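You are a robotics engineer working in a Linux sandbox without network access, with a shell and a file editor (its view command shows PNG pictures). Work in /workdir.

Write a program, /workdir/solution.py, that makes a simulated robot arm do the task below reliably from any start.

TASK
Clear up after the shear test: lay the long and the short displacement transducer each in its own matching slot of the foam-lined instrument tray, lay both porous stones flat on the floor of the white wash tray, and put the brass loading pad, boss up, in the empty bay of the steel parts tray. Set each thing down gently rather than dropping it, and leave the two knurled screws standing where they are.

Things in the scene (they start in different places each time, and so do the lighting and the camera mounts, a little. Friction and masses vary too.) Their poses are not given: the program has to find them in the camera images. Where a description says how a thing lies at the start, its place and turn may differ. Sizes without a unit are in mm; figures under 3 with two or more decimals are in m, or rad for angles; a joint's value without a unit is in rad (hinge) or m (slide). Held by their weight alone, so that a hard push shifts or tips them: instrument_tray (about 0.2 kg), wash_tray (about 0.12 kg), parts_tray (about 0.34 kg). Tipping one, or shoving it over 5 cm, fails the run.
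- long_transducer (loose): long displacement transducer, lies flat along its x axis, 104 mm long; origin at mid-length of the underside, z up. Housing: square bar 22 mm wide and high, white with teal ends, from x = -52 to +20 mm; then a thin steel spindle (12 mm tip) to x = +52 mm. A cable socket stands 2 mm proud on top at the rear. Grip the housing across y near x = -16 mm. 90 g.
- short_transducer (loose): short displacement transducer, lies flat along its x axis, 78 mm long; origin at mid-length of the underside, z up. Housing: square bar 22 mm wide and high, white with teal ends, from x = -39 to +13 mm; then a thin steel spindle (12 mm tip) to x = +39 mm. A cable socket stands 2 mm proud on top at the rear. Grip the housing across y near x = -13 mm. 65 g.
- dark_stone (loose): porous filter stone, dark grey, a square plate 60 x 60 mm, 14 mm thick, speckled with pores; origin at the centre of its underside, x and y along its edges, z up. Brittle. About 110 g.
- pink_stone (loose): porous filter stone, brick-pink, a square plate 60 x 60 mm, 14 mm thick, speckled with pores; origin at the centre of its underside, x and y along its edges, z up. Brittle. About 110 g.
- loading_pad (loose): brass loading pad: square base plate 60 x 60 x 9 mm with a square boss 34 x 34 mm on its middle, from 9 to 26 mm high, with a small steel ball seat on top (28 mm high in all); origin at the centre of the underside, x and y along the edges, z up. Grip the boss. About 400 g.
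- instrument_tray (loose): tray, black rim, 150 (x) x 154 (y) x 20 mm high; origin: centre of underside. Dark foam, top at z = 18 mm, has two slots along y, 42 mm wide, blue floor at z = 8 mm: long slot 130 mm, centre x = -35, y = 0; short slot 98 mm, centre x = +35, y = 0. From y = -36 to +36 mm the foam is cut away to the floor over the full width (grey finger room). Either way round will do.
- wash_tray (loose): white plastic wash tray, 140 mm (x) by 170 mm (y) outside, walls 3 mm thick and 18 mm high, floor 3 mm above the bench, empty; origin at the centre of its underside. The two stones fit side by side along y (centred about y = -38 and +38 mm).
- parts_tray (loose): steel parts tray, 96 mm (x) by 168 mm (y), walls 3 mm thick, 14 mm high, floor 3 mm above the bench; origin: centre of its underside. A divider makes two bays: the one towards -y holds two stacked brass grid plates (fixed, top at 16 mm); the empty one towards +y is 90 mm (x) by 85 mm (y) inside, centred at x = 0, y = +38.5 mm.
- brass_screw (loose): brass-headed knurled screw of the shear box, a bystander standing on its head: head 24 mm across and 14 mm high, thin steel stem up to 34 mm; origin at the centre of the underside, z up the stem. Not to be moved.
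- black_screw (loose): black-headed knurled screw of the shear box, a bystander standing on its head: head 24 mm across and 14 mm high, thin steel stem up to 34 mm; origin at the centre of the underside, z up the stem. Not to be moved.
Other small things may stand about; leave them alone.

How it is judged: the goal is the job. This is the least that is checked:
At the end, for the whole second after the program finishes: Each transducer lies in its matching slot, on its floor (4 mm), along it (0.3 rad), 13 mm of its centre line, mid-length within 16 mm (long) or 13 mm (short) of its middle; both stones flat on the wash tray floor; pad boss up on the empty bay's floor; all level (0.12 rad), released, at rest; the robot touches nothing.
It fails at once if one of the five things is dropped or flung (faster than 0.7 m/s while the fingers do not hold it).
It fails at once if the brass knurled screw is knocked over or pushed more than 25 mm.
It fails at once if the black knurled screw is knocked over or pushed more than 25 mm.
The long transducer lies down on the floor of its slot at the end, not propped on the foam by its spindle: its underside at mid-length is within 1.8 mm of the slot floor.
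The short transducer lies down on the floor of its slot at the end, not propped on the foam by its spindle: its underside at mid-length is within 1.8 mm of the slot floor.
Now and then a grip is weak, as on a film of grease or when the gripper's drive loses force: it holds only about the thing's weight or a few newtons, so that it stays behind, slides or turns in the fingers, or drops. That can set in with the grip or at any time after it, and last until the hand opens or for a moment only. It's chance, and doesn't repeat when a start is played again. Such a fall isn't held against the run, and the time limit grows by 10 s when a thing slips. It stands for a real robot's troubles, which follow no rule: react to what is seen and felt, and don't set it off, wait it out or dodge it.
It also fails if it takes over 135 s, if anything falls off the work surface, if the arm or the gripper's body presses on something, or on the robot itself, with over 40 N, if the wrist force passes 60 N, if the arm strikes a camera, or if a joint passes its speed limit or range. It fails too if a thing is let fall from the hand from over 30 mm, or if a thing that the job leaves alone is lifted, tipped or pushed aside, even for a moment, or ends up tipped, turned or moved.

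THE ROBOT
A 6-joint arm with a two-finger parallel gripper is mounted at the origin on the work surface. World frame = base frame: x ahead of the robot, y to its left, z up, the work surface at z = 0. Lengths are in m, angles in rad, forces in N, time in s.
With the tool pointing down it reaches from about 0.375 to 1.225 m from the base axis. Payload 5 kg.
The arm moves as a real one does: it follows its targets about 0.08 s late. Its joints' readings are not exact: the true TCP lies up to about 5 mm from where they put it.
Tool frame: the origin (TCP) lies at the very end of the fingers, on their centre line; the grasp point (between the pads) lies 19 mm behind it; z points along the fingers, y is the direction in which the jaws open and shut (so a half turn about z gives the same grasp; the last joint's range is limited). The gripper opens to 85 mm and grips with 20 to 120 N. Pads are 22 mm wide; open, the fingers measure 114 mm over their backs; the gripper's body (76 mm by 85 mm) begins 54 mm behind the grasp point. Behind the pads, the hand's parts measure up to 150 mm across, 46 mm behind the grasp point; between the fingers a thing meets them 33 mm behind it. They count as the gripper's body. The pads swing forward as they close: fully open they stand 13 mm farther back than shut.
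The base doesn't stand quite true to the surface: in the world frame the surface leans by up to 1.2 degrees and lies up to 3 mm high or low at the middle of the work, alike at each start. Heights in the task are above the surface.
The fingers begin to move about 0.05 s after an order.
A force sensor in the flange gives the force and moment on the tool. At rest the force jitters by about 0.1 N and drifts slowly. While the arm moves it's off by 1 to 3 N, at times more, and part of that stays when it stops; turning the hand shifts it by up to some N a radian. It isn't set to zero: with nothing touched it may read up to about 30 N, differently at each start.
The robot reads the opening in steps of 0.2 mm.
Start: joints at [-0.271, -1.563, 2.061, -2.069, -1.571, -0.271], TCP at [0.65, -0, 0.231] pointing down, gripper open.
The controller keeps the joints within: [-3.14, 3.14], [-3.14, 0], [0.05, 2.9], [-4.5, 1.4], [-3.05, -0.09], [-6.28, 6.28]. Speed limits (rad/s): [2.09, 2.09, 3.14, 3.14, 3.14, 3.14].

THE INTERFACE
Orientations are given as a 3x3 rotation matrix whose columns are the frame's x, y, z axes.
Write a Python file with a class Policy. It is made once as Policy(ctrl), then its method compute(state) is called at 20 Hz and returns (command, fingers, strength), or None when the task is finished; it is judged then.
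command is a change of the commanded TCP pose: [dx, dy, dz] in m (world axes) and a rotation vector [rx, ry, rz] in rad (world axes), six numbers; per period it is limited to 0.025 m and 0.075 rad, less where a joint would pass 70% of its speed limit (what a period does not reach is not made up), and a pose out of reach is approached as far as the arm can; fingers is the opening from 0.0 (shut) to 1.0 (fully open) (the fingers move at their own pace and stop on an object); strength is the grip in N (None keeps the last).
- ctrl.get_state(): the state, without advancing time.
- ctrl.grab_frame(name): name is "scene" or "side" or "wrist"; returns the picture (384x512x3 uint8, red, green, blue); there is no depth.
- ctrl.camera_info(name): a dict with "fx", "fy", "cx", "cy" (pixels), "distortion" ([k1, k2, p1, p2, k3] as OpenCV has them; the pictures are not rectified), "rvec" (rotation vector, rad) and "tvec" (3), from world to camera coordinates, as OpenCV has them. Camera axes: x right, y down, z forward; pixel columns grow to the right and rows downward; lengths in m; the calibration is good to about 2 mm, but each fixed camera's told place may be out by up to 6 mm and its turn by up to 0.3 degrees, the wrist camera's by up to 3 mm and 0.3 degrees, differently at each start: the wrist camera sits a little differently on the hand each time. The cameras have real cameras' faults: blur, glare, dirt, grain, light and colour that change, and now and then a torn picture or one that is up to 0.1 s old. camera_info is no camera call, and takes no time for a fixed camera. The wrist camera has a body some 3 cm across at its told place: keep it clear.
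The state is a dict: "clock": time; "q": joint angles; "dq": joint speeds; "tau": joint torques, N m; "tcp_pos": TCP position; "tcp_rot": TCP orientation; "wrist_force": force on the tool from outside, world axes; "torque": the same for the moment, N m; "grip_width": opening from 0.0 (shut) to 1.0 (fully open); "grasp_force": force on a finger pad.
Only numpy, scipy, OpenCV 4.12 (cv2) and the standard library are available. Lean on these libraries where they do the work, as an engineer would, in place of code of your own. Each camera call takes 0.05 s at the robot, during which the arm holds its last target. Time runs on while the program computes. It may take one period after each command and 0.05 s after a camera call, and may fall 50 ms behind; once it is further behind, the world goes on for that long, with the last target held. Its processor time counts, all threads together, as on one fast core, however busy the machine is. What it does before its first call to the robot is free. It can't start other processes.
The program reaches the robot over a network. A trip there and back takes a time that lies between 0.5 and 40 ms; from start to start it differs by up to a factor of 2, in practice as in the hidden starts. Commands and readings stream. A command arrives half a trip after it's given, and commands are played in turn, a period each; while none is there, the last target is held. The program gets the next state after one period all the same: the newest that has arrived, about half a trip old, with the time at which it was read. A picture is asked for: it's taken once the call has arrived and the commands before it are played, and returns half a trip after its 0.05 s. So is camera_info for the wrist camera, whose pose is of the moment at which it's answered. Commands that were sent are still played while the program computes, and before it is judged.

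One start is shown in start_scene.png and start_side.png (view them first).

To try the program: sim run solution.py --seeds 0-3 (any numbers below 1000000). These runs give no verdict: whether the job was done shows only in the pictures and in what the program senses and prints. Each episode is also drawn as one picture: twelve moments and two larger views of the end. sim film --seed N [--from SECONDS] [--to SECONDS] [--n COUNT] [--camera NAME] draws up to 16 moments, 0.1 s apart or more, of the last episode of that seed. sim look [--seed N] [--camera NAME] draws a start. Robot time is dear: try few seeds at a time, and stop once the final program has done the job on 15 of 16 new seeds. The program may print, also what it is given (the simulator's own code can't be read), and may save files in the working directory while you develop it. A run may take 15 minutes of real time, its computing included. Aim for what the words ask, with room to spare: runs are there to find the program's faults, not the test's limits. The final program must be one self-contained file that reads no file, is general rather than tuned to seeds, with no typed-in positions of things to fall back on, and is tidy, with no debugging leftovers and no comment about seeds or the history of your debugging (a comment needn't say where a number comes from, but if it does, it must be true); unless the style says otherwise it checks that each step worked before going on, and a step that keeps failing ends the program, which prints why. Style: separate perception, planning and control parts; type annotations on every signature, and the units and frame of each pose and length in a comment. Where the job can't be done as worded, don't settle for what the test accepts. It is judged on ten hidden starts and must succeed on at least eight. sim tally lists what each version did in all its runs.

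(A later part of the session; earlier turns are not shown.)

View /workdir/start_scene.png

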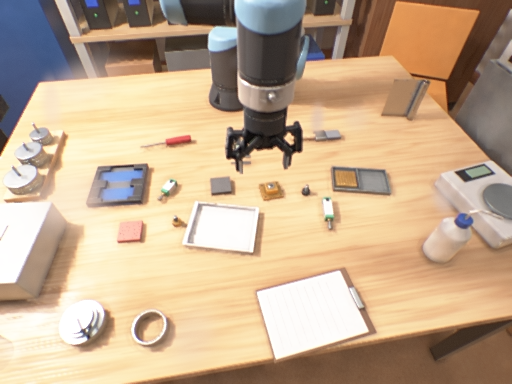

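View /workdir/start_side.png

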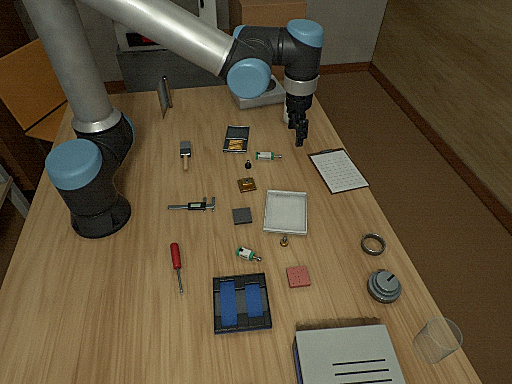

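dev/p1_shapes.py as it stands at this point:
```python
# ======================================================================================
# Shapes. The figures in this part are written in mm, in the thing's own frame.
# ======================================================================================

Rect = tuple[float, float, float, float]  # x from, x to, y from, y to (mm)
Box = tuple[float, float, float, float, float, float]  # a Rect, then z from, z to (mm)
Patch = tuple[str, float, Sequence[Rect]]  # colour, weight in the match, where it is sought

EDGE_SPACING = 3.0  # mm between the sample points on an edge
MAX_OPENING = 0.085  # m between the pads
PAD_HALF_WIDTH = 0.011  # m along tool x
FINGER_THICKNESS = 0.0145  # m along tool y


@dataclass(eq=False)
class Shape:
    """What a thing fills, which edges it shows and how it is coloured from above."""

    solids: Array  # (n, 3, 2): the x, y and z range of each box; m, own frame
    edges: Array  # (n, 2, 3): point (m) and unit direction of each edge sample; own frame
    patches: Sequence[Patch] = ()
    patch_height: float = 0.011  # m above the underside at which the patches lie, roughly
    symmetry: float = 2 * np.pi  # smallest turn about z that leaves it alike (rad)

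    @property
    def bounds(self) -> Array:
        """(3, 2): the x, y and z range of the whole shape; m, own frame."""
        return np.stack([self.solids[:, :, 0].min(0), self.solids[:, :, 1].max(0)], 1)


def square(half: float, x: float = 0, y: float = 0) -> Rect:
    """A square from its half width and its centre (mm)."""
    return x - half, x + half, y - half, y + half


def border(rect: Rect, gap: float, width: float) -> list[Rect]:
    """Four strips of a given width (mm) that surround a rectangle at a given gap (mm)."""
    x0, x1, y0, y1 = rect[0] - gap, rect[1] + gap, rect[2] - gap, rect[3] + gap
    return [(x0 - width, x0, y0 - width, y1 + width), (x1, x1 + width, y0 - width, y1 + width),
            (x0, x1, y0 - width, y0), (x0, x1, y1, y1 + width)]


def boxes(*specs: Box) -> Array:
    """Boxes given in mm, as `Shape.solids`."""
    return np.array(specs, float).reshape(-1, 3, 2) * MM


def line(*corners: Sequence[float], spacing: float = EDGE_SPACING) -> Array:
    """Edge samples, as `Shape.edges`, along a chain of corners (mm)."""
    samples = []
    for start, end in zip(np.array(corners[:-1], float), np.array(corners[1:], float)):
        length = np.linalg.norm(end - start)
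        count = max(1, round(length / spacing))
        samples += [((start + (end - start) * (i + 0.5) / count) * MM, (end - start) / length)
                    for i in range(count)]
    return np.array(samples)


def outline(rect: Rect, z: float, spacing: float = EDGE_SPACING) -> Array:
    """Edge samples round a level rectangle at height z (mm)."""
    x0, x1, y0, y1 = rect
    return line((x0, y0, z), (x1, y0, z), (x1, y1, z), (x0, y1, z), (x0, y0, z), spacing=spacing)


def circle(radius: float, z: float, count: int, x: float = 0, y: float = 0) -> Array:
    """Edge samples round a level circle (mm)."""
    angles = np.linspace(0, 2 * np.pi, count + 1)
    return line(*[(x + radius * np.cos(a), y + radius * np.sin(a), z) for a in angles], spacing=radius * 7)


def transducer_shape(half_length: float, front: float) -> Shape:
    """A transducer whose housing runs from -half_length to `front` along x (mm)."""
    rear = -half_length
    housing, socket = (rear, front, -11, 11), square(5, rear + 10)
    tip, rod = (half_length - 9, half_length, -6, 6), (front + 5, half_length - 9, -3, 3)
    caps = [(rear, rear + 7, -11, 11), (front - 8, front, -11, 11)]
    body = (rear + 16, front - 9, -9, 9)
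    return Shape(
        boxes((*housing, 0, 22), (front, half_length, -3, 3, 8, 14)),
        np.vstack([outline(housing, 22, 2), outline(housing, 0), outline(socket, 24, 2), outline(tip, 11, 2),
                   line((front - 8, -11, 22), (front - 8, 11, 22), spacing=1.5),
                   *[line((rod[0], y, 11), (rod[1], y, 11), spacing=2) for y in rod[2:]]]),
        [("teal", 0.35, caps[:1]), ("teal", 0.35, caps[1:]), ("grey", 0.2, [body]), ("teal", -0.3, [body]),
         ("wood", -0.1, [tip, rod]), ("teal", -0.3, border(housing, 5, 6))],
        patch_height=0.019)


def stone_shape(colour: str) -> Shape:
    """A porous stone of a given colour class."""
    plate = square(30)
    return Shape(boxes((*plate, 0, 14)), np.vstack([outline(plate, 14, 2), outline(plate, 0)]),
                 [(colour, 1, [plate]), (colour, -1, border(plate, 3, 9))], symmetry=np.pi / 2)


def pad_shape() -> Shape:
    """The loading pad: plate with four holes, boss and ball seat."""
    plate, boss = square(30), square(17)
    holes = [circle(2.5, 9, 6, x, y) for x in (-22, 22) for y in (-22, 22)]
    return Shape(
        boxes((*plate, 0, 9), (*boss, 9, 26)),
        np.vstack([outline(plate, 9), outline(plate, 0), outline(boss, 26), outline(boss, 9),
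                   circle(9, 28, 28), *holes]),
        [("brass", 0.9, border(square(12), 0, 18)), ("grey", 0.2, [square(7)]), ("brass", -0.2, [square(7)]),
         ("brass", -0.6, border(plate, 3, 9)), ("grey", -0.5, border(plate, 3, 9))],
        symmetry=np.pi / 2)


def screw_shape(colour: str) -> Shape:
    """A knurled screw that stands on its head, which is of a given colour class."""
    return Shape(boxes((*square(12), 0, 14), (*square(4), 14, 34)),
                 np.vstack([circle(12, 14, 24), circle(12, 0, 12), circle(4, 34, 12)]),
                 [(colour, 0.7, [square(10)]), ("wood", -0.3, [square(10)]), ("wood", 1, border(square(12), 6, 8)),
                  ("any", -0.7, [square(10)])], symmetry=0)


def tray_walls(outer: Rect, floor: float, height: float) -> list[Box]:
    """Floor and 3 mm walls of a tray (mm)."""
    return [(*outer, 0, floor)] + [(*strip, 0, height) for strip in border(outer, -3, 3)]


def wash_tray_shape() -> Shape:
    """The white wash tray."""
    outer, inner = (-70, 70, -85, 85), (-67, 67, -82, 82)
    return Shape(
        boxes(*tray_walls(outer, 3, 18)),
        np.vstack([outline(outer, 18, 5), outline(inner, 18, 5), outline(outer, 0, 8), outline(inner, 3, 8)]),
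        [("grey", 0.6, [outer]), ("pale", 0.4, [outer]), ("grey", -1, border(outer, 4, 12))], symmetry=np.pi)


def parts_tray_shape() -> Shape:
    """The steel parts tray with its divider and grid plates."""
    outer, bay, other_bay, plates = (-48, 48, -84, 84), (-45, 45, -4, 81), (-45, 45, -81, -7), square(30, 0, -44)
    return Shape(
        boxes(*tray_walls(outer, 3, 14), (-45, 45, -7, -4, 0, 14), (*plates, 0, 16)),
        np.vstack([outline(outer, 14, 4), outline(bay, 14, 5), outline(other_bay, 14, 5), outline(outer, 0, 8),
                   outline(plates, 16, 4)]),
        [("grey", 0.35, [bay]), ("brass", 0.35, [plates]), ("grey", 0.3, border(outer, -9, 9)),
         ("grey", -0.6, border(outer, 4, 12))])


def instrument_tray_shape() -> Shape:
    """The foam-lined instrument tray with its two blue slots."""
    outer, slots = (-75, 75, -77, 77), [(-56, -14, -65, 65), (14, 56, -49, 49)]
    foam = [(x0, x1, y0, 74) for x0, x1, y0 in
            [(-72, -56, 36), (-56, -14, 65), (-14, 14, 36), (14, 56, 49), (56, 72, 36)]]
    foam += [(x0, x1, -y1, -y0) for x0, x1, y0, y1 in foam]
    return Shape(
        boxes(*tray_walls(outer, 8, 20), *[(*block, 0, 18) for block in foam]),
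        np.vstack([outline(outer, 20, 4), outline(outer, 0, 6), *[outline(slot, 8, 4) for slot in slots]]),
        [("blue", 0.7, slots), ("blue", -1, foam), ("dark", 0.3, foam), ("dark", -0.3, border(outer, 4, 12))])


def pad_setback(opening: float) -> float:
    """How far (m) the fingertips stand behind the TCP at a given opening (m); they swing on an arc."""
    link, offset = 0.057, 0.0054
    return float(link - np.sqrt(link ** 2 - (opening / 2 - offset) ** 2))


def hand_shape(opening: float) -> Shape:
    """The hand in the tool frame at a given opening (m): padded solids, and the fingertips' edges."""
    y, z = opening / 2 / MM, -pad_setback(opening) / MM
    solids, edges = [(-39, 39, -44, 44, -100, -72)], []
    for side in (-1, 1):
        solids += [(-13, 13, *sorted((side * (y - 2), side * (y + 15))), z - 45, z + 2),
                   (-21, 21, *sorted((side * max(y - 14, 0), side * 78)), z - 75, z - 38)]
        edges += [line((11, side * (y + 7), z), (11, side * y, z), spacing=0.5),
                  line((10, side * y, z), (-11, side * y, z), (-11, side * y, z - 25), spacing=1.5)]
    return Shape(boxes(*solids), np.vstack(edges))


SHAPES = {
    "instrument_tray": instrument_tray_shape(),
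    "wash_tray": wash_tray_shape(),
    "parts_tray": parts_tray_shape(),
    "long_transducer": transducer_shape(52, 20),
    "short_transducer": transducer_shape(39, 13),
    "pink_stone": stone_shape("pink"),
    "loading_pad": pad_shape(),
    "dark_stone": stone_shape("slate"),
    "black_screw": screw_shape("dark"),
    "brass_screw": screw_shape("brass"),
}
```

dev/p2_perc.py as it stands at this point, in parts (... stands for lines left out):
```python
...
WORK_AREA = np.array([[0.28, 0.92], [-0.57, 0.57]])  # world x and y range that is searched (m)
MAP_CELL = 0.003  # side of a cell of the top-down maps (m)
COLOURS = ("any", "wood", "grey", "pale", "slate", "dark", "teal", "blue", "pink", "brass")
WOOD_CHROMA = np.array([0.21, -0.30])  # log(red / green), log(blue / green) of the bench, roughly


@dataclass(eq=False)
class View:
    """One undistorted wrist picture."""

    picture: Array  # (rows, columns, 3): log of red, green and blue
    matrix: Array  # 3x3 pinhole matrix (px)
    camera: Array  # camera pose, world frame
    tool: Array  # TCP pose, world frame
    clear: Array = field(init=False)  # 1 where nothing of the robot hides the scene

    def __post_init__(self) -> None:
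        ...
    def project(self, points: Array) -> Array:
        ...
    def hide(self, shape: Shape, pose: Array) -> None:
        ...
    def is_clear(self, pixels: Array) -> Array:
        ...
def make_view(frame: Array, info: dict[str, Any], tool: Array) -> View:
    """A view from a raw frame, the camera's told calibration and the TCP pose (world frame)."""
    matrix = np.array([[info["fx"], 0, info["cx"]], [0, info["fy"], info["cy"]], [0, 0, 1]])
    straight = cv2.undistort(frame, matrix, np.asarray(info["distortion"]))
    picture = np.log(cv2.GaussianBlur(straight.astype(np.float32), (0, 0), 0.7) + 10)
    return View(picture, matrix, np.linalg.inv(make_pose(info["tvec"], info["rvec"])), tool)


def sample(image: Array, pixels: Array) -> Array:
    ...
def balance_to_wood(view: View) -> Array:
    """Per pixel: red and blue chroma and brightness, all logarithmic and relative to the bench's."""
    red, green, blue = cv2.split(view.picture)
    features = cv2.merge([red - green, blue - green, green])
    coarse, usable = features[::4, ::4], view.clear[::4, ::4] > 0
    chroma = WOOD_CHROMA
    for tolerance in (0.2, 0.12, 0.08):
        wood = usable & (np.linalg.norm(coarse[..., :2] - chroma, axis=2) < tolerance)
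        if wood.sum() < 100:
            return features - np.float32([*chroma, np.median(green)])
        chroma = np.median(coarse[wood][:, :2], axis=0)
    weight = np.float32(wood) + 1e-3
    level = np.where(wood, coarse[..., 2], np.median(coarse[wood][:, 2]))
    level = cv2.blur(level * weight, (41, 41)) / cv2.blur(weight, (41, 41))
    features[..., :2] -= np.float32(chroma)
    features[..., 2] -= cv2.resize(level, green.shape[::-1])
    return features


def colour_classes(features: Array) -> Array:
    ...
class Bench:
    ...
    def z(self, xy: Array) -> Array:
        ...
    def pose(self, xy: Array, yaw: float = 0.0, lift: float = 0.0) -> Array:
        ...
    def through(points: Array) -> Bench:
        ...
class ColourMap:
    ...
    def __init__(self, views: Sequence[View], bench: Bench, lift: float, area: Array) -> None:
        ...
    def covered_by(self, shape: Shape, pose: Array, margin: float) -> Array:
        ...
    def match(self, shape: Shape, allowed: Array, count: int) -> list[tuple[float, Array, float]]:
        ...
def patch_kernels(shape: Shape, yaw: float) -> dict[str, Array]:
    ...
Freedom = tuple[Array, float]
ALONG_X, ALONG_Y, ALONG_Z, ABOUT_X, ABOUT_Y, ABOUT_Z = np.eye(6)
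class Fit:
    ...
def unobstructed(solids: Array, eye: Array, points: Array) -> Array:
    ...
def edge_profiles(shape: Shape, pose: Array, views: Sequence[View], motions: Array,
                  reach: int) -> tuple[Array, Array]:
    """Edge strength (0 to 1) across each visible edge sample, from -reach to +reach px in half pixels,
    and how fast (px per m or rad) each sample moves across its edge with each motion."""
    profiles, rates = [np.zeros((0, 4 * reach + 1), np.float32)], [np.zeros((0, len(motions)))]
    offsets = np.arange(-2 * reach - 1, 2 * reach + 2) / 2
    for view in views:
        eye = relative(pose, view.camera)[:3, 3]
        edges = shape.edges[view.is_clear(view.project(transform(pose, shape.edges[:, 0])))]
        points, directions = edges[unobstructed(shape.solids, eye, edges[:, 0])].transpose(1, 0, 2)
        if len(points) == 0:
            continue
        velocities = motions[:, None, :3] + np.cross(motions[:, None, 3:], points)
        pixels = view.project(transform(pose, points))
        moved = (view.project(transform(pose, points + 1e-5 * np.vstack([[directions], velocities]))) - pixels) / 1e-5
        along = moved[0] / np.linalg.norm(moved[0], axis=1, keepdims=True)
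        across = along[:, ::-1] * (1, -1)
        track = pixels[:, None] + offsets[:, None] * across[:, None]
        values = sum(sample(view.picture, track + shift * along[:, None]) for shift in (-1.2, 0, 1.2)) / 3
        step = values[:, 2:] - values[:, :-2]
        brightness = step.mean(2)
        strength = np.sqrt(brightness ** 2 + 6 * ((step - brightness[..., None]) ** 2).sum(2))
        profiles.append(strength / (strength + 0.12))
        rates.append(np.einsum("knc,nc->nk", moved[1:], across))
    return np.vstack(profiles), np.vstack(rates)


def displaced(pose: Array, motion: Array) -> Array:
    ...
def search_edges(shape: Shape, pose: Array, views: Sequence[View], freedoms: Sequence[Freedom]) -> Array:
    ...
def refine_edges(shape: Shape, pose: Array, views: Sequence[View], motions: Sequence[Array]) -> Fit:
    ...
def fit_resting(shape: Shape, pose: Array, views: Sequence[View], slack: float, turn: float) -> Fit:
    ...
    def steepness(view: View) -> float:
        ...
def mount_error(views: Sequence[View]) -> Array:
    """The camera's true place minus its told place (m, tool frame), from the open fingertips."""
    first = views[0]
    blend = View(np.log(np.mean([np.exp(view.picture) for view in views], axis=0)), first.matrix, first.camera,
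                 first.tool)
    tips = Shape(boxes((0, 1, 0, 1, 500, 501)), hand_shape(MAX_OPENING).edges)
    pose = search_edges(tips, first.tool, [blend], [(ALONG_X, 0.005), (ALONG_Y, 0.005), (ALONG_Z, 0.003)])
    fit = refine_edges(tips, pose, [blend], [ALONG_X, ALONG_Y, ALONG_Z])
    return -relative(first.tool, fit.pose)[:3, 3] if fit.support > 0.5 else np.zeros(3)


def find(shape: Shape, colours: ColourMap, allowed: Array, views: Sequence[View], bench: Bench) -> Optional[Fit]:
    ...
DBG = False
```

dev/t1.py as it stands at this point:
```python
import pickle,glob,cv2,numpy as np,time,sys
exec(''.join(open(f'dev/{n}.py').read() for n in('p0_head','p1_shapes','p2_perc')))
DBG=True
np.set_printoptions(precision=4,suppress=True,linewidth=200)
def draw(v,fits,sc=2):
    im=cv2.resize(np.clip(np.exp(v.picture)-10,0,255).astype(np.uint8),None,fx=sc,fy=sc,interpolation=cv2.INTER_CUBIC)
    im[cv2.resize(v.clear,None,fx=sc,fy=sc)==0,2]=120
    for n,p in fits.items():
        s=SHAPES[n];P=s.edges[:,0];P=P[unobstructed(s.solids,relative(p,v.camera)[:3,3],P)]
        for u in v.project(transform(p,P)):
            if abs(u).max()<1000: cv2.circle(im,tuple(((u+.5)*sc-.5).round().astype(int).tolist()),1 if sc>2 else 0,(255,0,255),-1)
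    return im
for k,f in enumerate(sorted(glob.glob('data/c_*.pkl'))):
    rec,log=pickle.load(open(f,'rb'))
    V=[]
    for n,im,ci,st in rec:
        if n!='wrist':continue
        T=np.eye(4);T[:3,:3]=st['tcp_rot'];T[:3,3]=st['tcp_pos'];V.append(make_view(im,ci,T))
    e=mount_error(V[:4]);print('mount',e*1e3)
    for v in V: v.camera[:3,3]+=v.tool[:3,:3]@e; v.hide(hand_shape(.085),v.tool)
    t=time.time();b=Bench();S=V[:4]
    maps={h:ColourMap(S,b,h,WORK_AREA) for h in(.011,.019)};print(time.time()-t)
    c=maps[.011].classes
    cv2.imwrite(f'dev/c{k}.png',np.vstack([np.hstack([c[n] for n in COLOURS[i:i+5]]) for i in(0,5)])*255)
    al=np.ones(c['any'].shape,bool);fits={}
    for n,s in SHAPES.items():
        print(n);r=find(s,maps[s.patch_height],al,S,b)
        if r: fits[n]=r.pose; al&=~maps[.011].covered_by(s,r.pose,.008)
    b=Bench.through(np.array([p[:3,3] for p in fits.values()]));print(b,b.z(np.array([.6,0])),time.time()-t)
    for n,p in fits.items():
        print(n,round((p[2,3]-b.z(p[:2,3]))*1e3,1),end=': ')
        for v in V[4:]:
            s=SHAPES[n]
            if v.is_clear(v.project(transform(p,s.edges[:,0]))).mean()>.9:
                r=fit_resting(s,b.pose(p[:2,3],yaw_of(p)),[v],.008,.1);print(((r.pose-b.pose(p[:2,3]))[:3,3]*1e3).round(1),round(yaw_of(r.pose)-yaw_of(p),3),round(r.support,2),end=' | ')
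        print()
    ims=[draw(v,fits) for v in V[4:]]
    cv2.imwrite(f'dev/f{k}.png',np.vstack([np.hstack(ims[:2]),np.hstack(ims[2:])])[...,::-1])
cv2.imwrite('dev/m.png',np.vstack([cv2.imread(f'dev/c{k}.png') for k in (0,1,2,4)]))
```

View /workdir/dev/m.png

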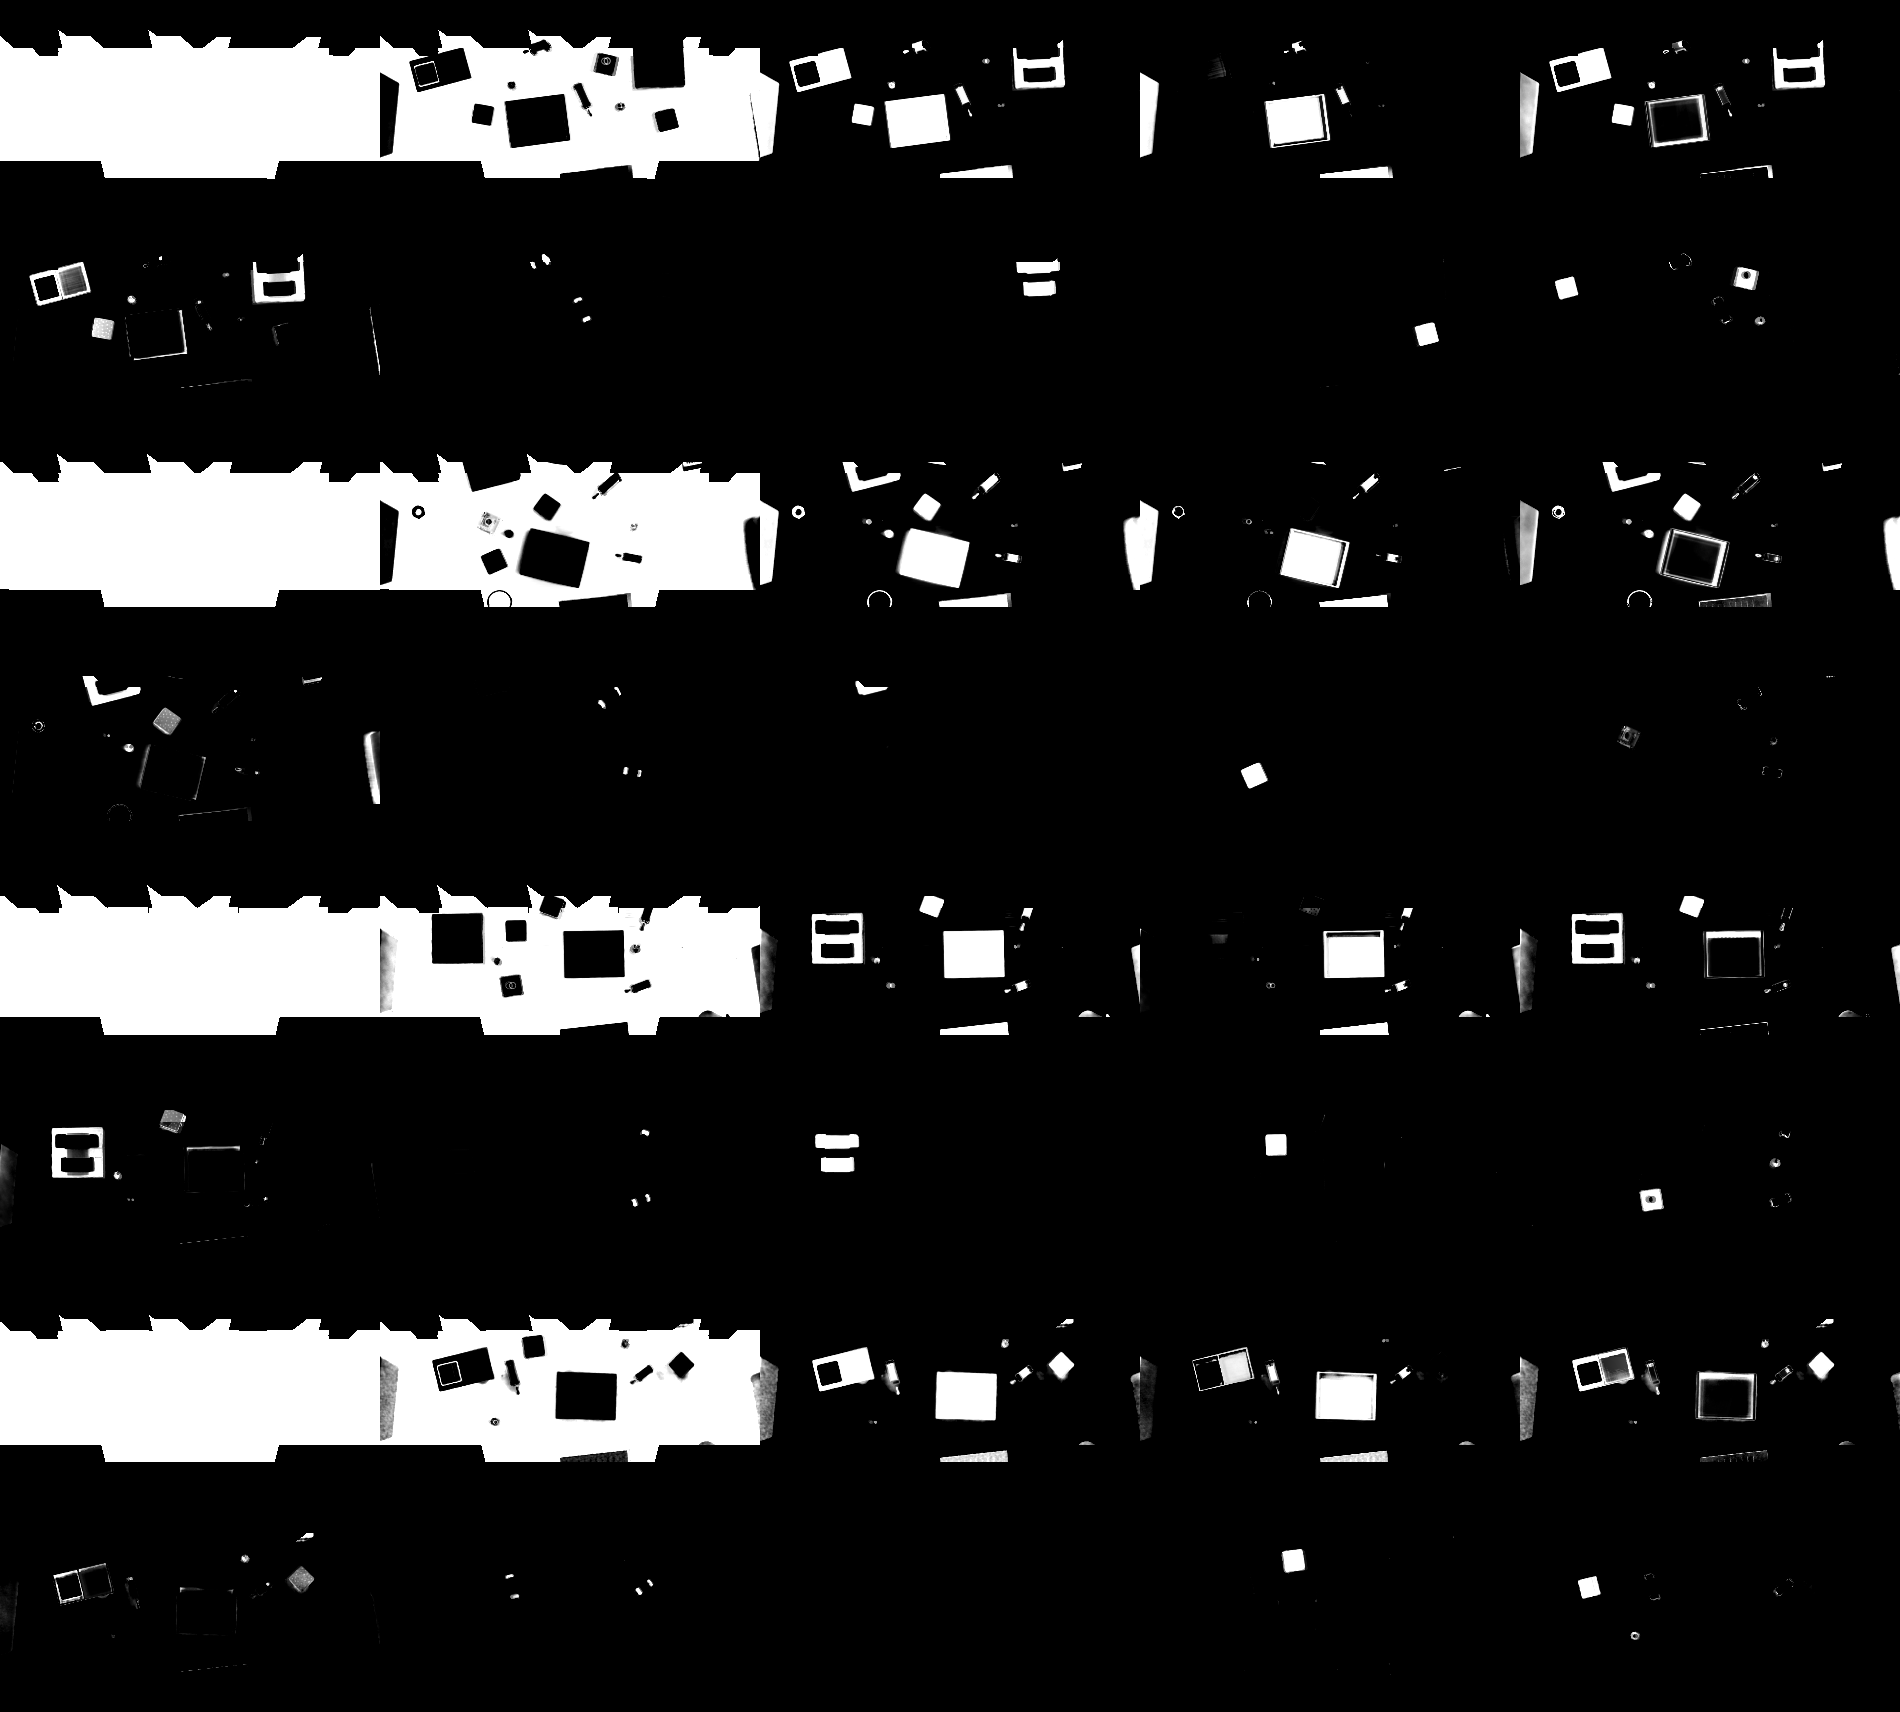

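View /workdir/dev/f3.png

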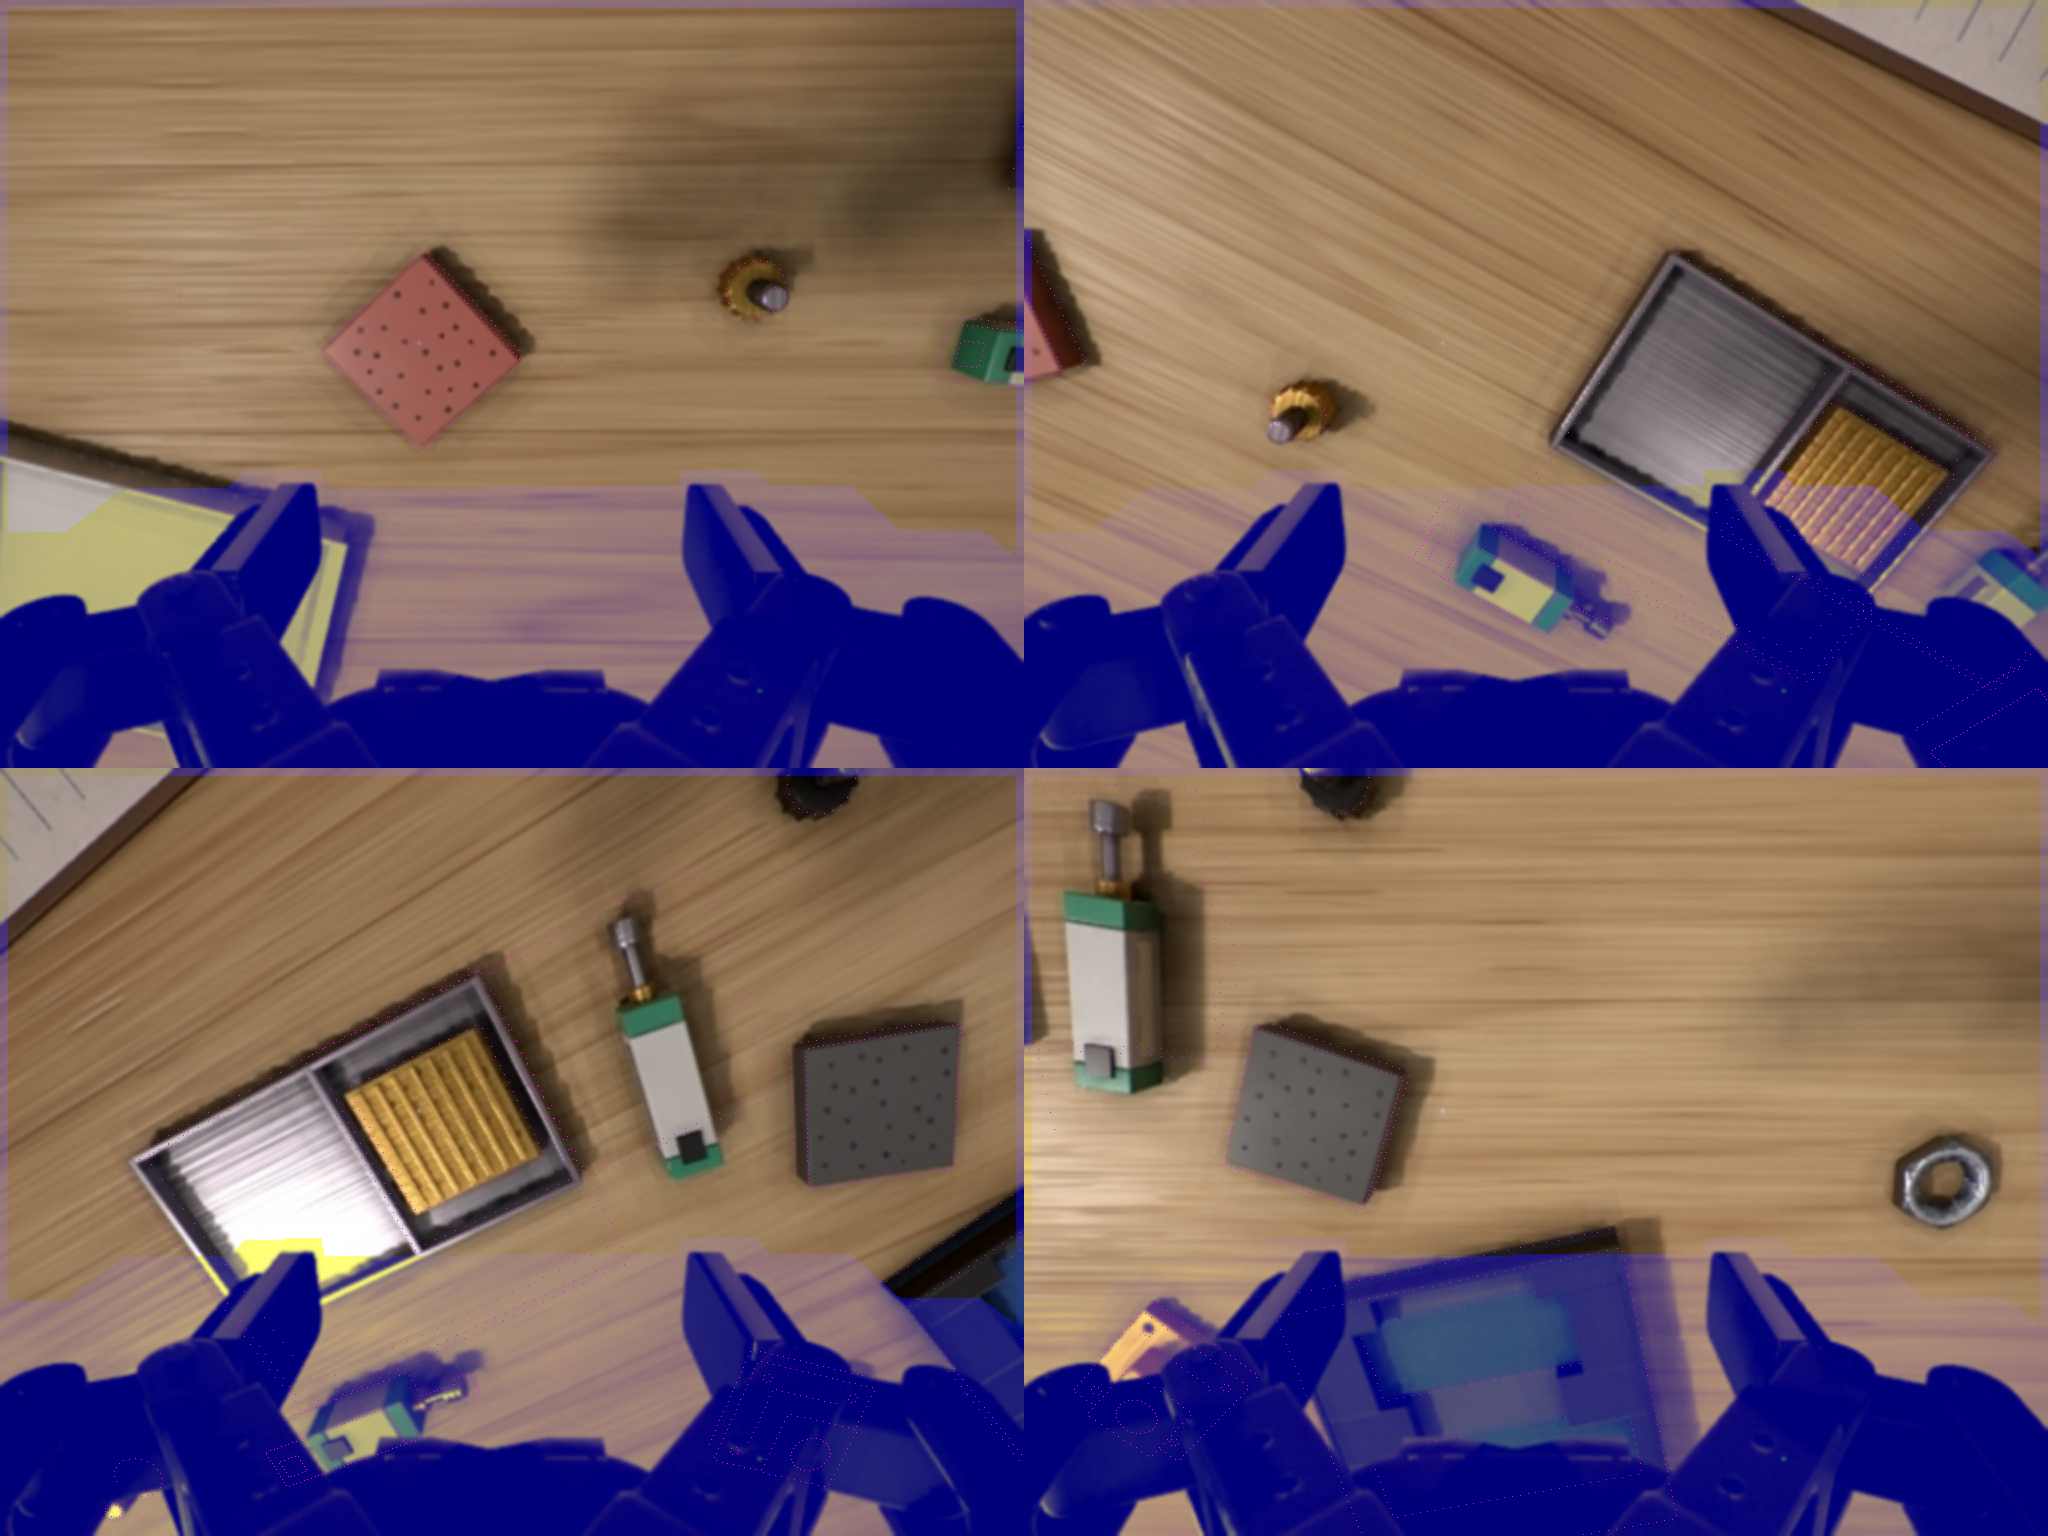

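```bash
cd /workdir; python3 - <<'E'
import re
def sub(f,a,b):
    s=open(f).read(); assert a in s,a; open(f,'w').write(s.replace(a,b))
f='dev/p1_shapes.py'
sub(f,"[(-39, 39, -44, 44, -100, -72)], []","[(-20, 20, -44, 44, -90, -72)], []")
sub(f,"""(-21, 21, *sorted((side * max(y - 14, 0), side * 78)), z - 75, z - 38)]""","""(-16, 16, *sorted((side * (y - 2), side * (y + 34))), z - 70, z - 40),
                   (-21, 21, *sorted((side * max(y - 22, 0), side * (y + 10))), z - 70, z - 58)]""")
f='dev/p2_perc.py'
sub(f,"log of red, green and blue","red, green and blue, slightly smoothed")
sub(f,"np.log(cv2.GaussianBlur(straight.astype(np.float32), (0, 0), 0.7) + 10)","cv2.GaussianBlur(straight.astype(np.float32), (0, 0), 0.7) + 10")
sub(f,"cv2.split(view.picture)","cv2.split(cv2.log(view.picture))")
sub(f,"""        step = values[:, 2:] - values[:, :-2]
""","""        step = (values[:, 2:] - values[:, :-2]) / cv2.blur(values[:, 1:-1], (25, 1))
""")
sub(f,"""View(np.log(np.mean([np.exp(view.picture) for view in views], axis=0)), first.matrix, first.camera,
                 first.tool)""","View(np.mean([view.picture for view in views], axis=0), first.matrix, first.camera, first.tool)")
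sub(f,"""("wood", 1, border""","""("wood", 1, border""") if 0 else None
sub('dev/t1.py',"np.exp(v.picture)","v.picture")
sub('dev/t1.py',"DBG=True","DBG=False;crops=[]")
sub('dev/t1.py',"""round(r.support,2),end=' | ')""","""round(r.support,2),end=' | ')
                if 'tray' not in n and 'screw' not in n and 'stone' not in n:
                    g=np.arange(-300,300)*.2e-3;P=np.dstack([*np.meshgrid(g,g[100:-100]),np.full((400,600),.022 if 'trans' in n else .009)])
                    im=np.clip(sample(v.picture,v.project(transform(r.pose,P)))-10,0,255).astype(np.uint8)
                    for x in range(0,600,50): im[:30,x]=255
                    e=s.edges[:,0];e=e[unobstructed(s.solids,relative(r.pose,v.camera)[:3,3],e)];e=transform(r.pose,e);C=v.camera[:3,3]
                    e=transform(np.linalg.inv(r.pose),e);C=relative(r.pose,v.camera)[:3,3];e=C+(e-C)*((P[0,0,2]-C[2])/(e[:,2:]-C[2]))
                    for q in e: cv2.circle(im,(int(q[0]/.2e-3+300),int(q[1]/.2e-3+200)),1,(255,0,255),-1)
                    crops.append(im)
                    if 'pad' in n: print(sample(balance_to_wood(v),v.project(transform(r.pose,P[70:330:50,170:430:50]))).reshape(-1,3).mean(0))""")
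open('dev/t1.py','a').write("""
crops+=[crops[0]*0]*3
cv2.imwrite('dev/z.png',np.vstack([np.hstack(crops[i:i+3]) for i in range(0,len(crops)-3,3)])[...,::-1])
""")
E
OMP_NUM_THREADS=1 python3 dev/t1.py | grep -v '^[a-z_]*$'
```

View /workdir/dev/z.png

```text
mount [ 0.0948 -0.2298  2.8638]
0.08559870719909668
Bench(height=np.float64(-0.0032584420290751094), slope=array([ 0.0016, -0.0131])) -0.0023016385912352443 1.8463475704193115
instrument_tray -0.3: 
wash_tray 4.5: [ 0.8 -1.2  1.8] 0.002 0.76 | 
parts_tray 0.2: 
long_transducer 0.2: [-2.7 -4.4 -8.5] -0.008 0.93 | 
short_transducer 0.9: 
pink_stone 0.3: [-0.2  1.3 -3.9] -0.001 0.96 | 
loading_pad -0.3: [-0.3 -2.4 -3.8] -0.002 0.96 | [ 0.0975 -0.4051 -0.7483]
dark_stone -0.5: [ 0.5 -0.1 -3.4] -0.003 1.0 | 
black_screw -1.6: [4.4 1.3 5.2] -0.1 1.0 | [ 0.6 -1.   0.4] -0.1 0.99 | 
mount [ 2.4664 -0.4021  1.5822]
0.08051443099975586
Bench(height=np.float64(-0.012836127739690884), slope=array([ 0.0178, -0.0175])) -0.002127062935878759 1.997971773147583
instrument_tray 0.1: 
wash_tray 7.5: [ 1.7  7.7 -1.1] -0.007 0.71 | 
parts_tray -1.6: 
long_transducer 2.2: 
short_transducer 0.2: [-0.1  0.8 -7.6] -0.002 0.95 | 
pink_stone -1.5: 
loading_pad -0.1: [-0.6  0.9 -6. ] 0.001 0.92 | [ 0.0195 -0.0788 -0.2446]
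dark_stone 0.8: 
black_screw -3.3: [12.1 11.7 27.1] -0.1 1.0 | [ 2.3 -4.6  8.6] -0.1 0.94 | 
mount [-0.0986 -0.15   -0.7542]
0.0748453140258789
Bench(height=np.float64(-0.0073219357445302655), slope=array([ 0.0083, -0.0125])) -0.0023448574147596274 1.8158495426177979
instrument_tray -2.0: 
wash_tray 4.1: 
parts_tray -9.9: 
long_transducer 0.5: 
short_transducer -0.4: [ 0.5  1.1 -6.8] 0.0 0.96 | 
pink_stone 0.6: [-1.3 -2.3 -4. ] 0.007 0.88 | 
loading_pad 0.8: [ 0.1 -2.1 -4.4] 0.01 0.96 | [ 0.0154 -0.3094 -0.1868]
dark_stone -0.1: 
black_screw -1.3: [4.8 5.1 9.4] -0.1 1.0 | [ 0.9 -2.2  6.6] -0.1 1.0 | 
brass_screw -9.3: [1.7 2.9 3.7] -0.1 0.96 | [-1.4  1.8 -4.1] -0.1 0.97 | 
mount [-1.7147 -0.7809  0.3174]
0.07346558570861816
Bench(height=np.float64(-0.0010749167335502342), slope=array([-0.0029, -0.0141])) -0.002804999830456732 1.8802881240844727
instrument_tray -1.2: 
wash_tray 4.7: 
parts_tray 0.4: 
long_transducer 0.5: [-1.  -1.6 -5.5] -0.001 0.96 | [ 1.2  3.8 -5.7] 0.015 0.93 | 
short_transducer -0.0: 
pink_stone -0.6: [-1.4  0.3 -6.8] 0.002 0.9 | 
loading_pad 1.4: 
dark_stone -0.1: [-2.  -2.3 -5. ] 0.001 0.98 | [-0.9  2.6 -7.4] 0.009 0.95 | 
black_screw -0.3: 
brass_screw -0.5: [-0.5 -1.3 -1.2] -0.1 1.0 | [-2.8  1.  -5.7] -0.1 0.98 | 
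mount [ 0.2729 -1.014   4.0117]
0.07715320587158203
Bench(height=np.float64(-0.019999301351846757), slope=array([ 0.0326, -0.0092])) -0.0004362552668865996 1.8373682498931885
instrument_tray 2.4: 
wash_tray 1.8: 
parts_tray -0.5: [ 0.4  0.2 -0.5] 0.01 0.93 | 
long_transducer 0.1: [-0.8 -2.6 -5.9] 0.006 0.94 | [ 0.3  2.2 -4.9] 0.001 0.95 | 
short_transducer -1.3: [  0.   -3.7 -12.6] -0.004 0.92 | [ -2.9   1.6 -10. ] 0.006 0.95 | 
pink_stone 1.7: 
loading_pad -13.1: 
dark_stone -0.9: [ 0.5  0.3 -5.4] 0.008 0.71 | 
black_screw -0.1: 
[ WARN:0@0.310] global loadsave.cpp:1063 imwrite_ Unsupported depth image for selected encoder is fallbacked to CV_8U.
```

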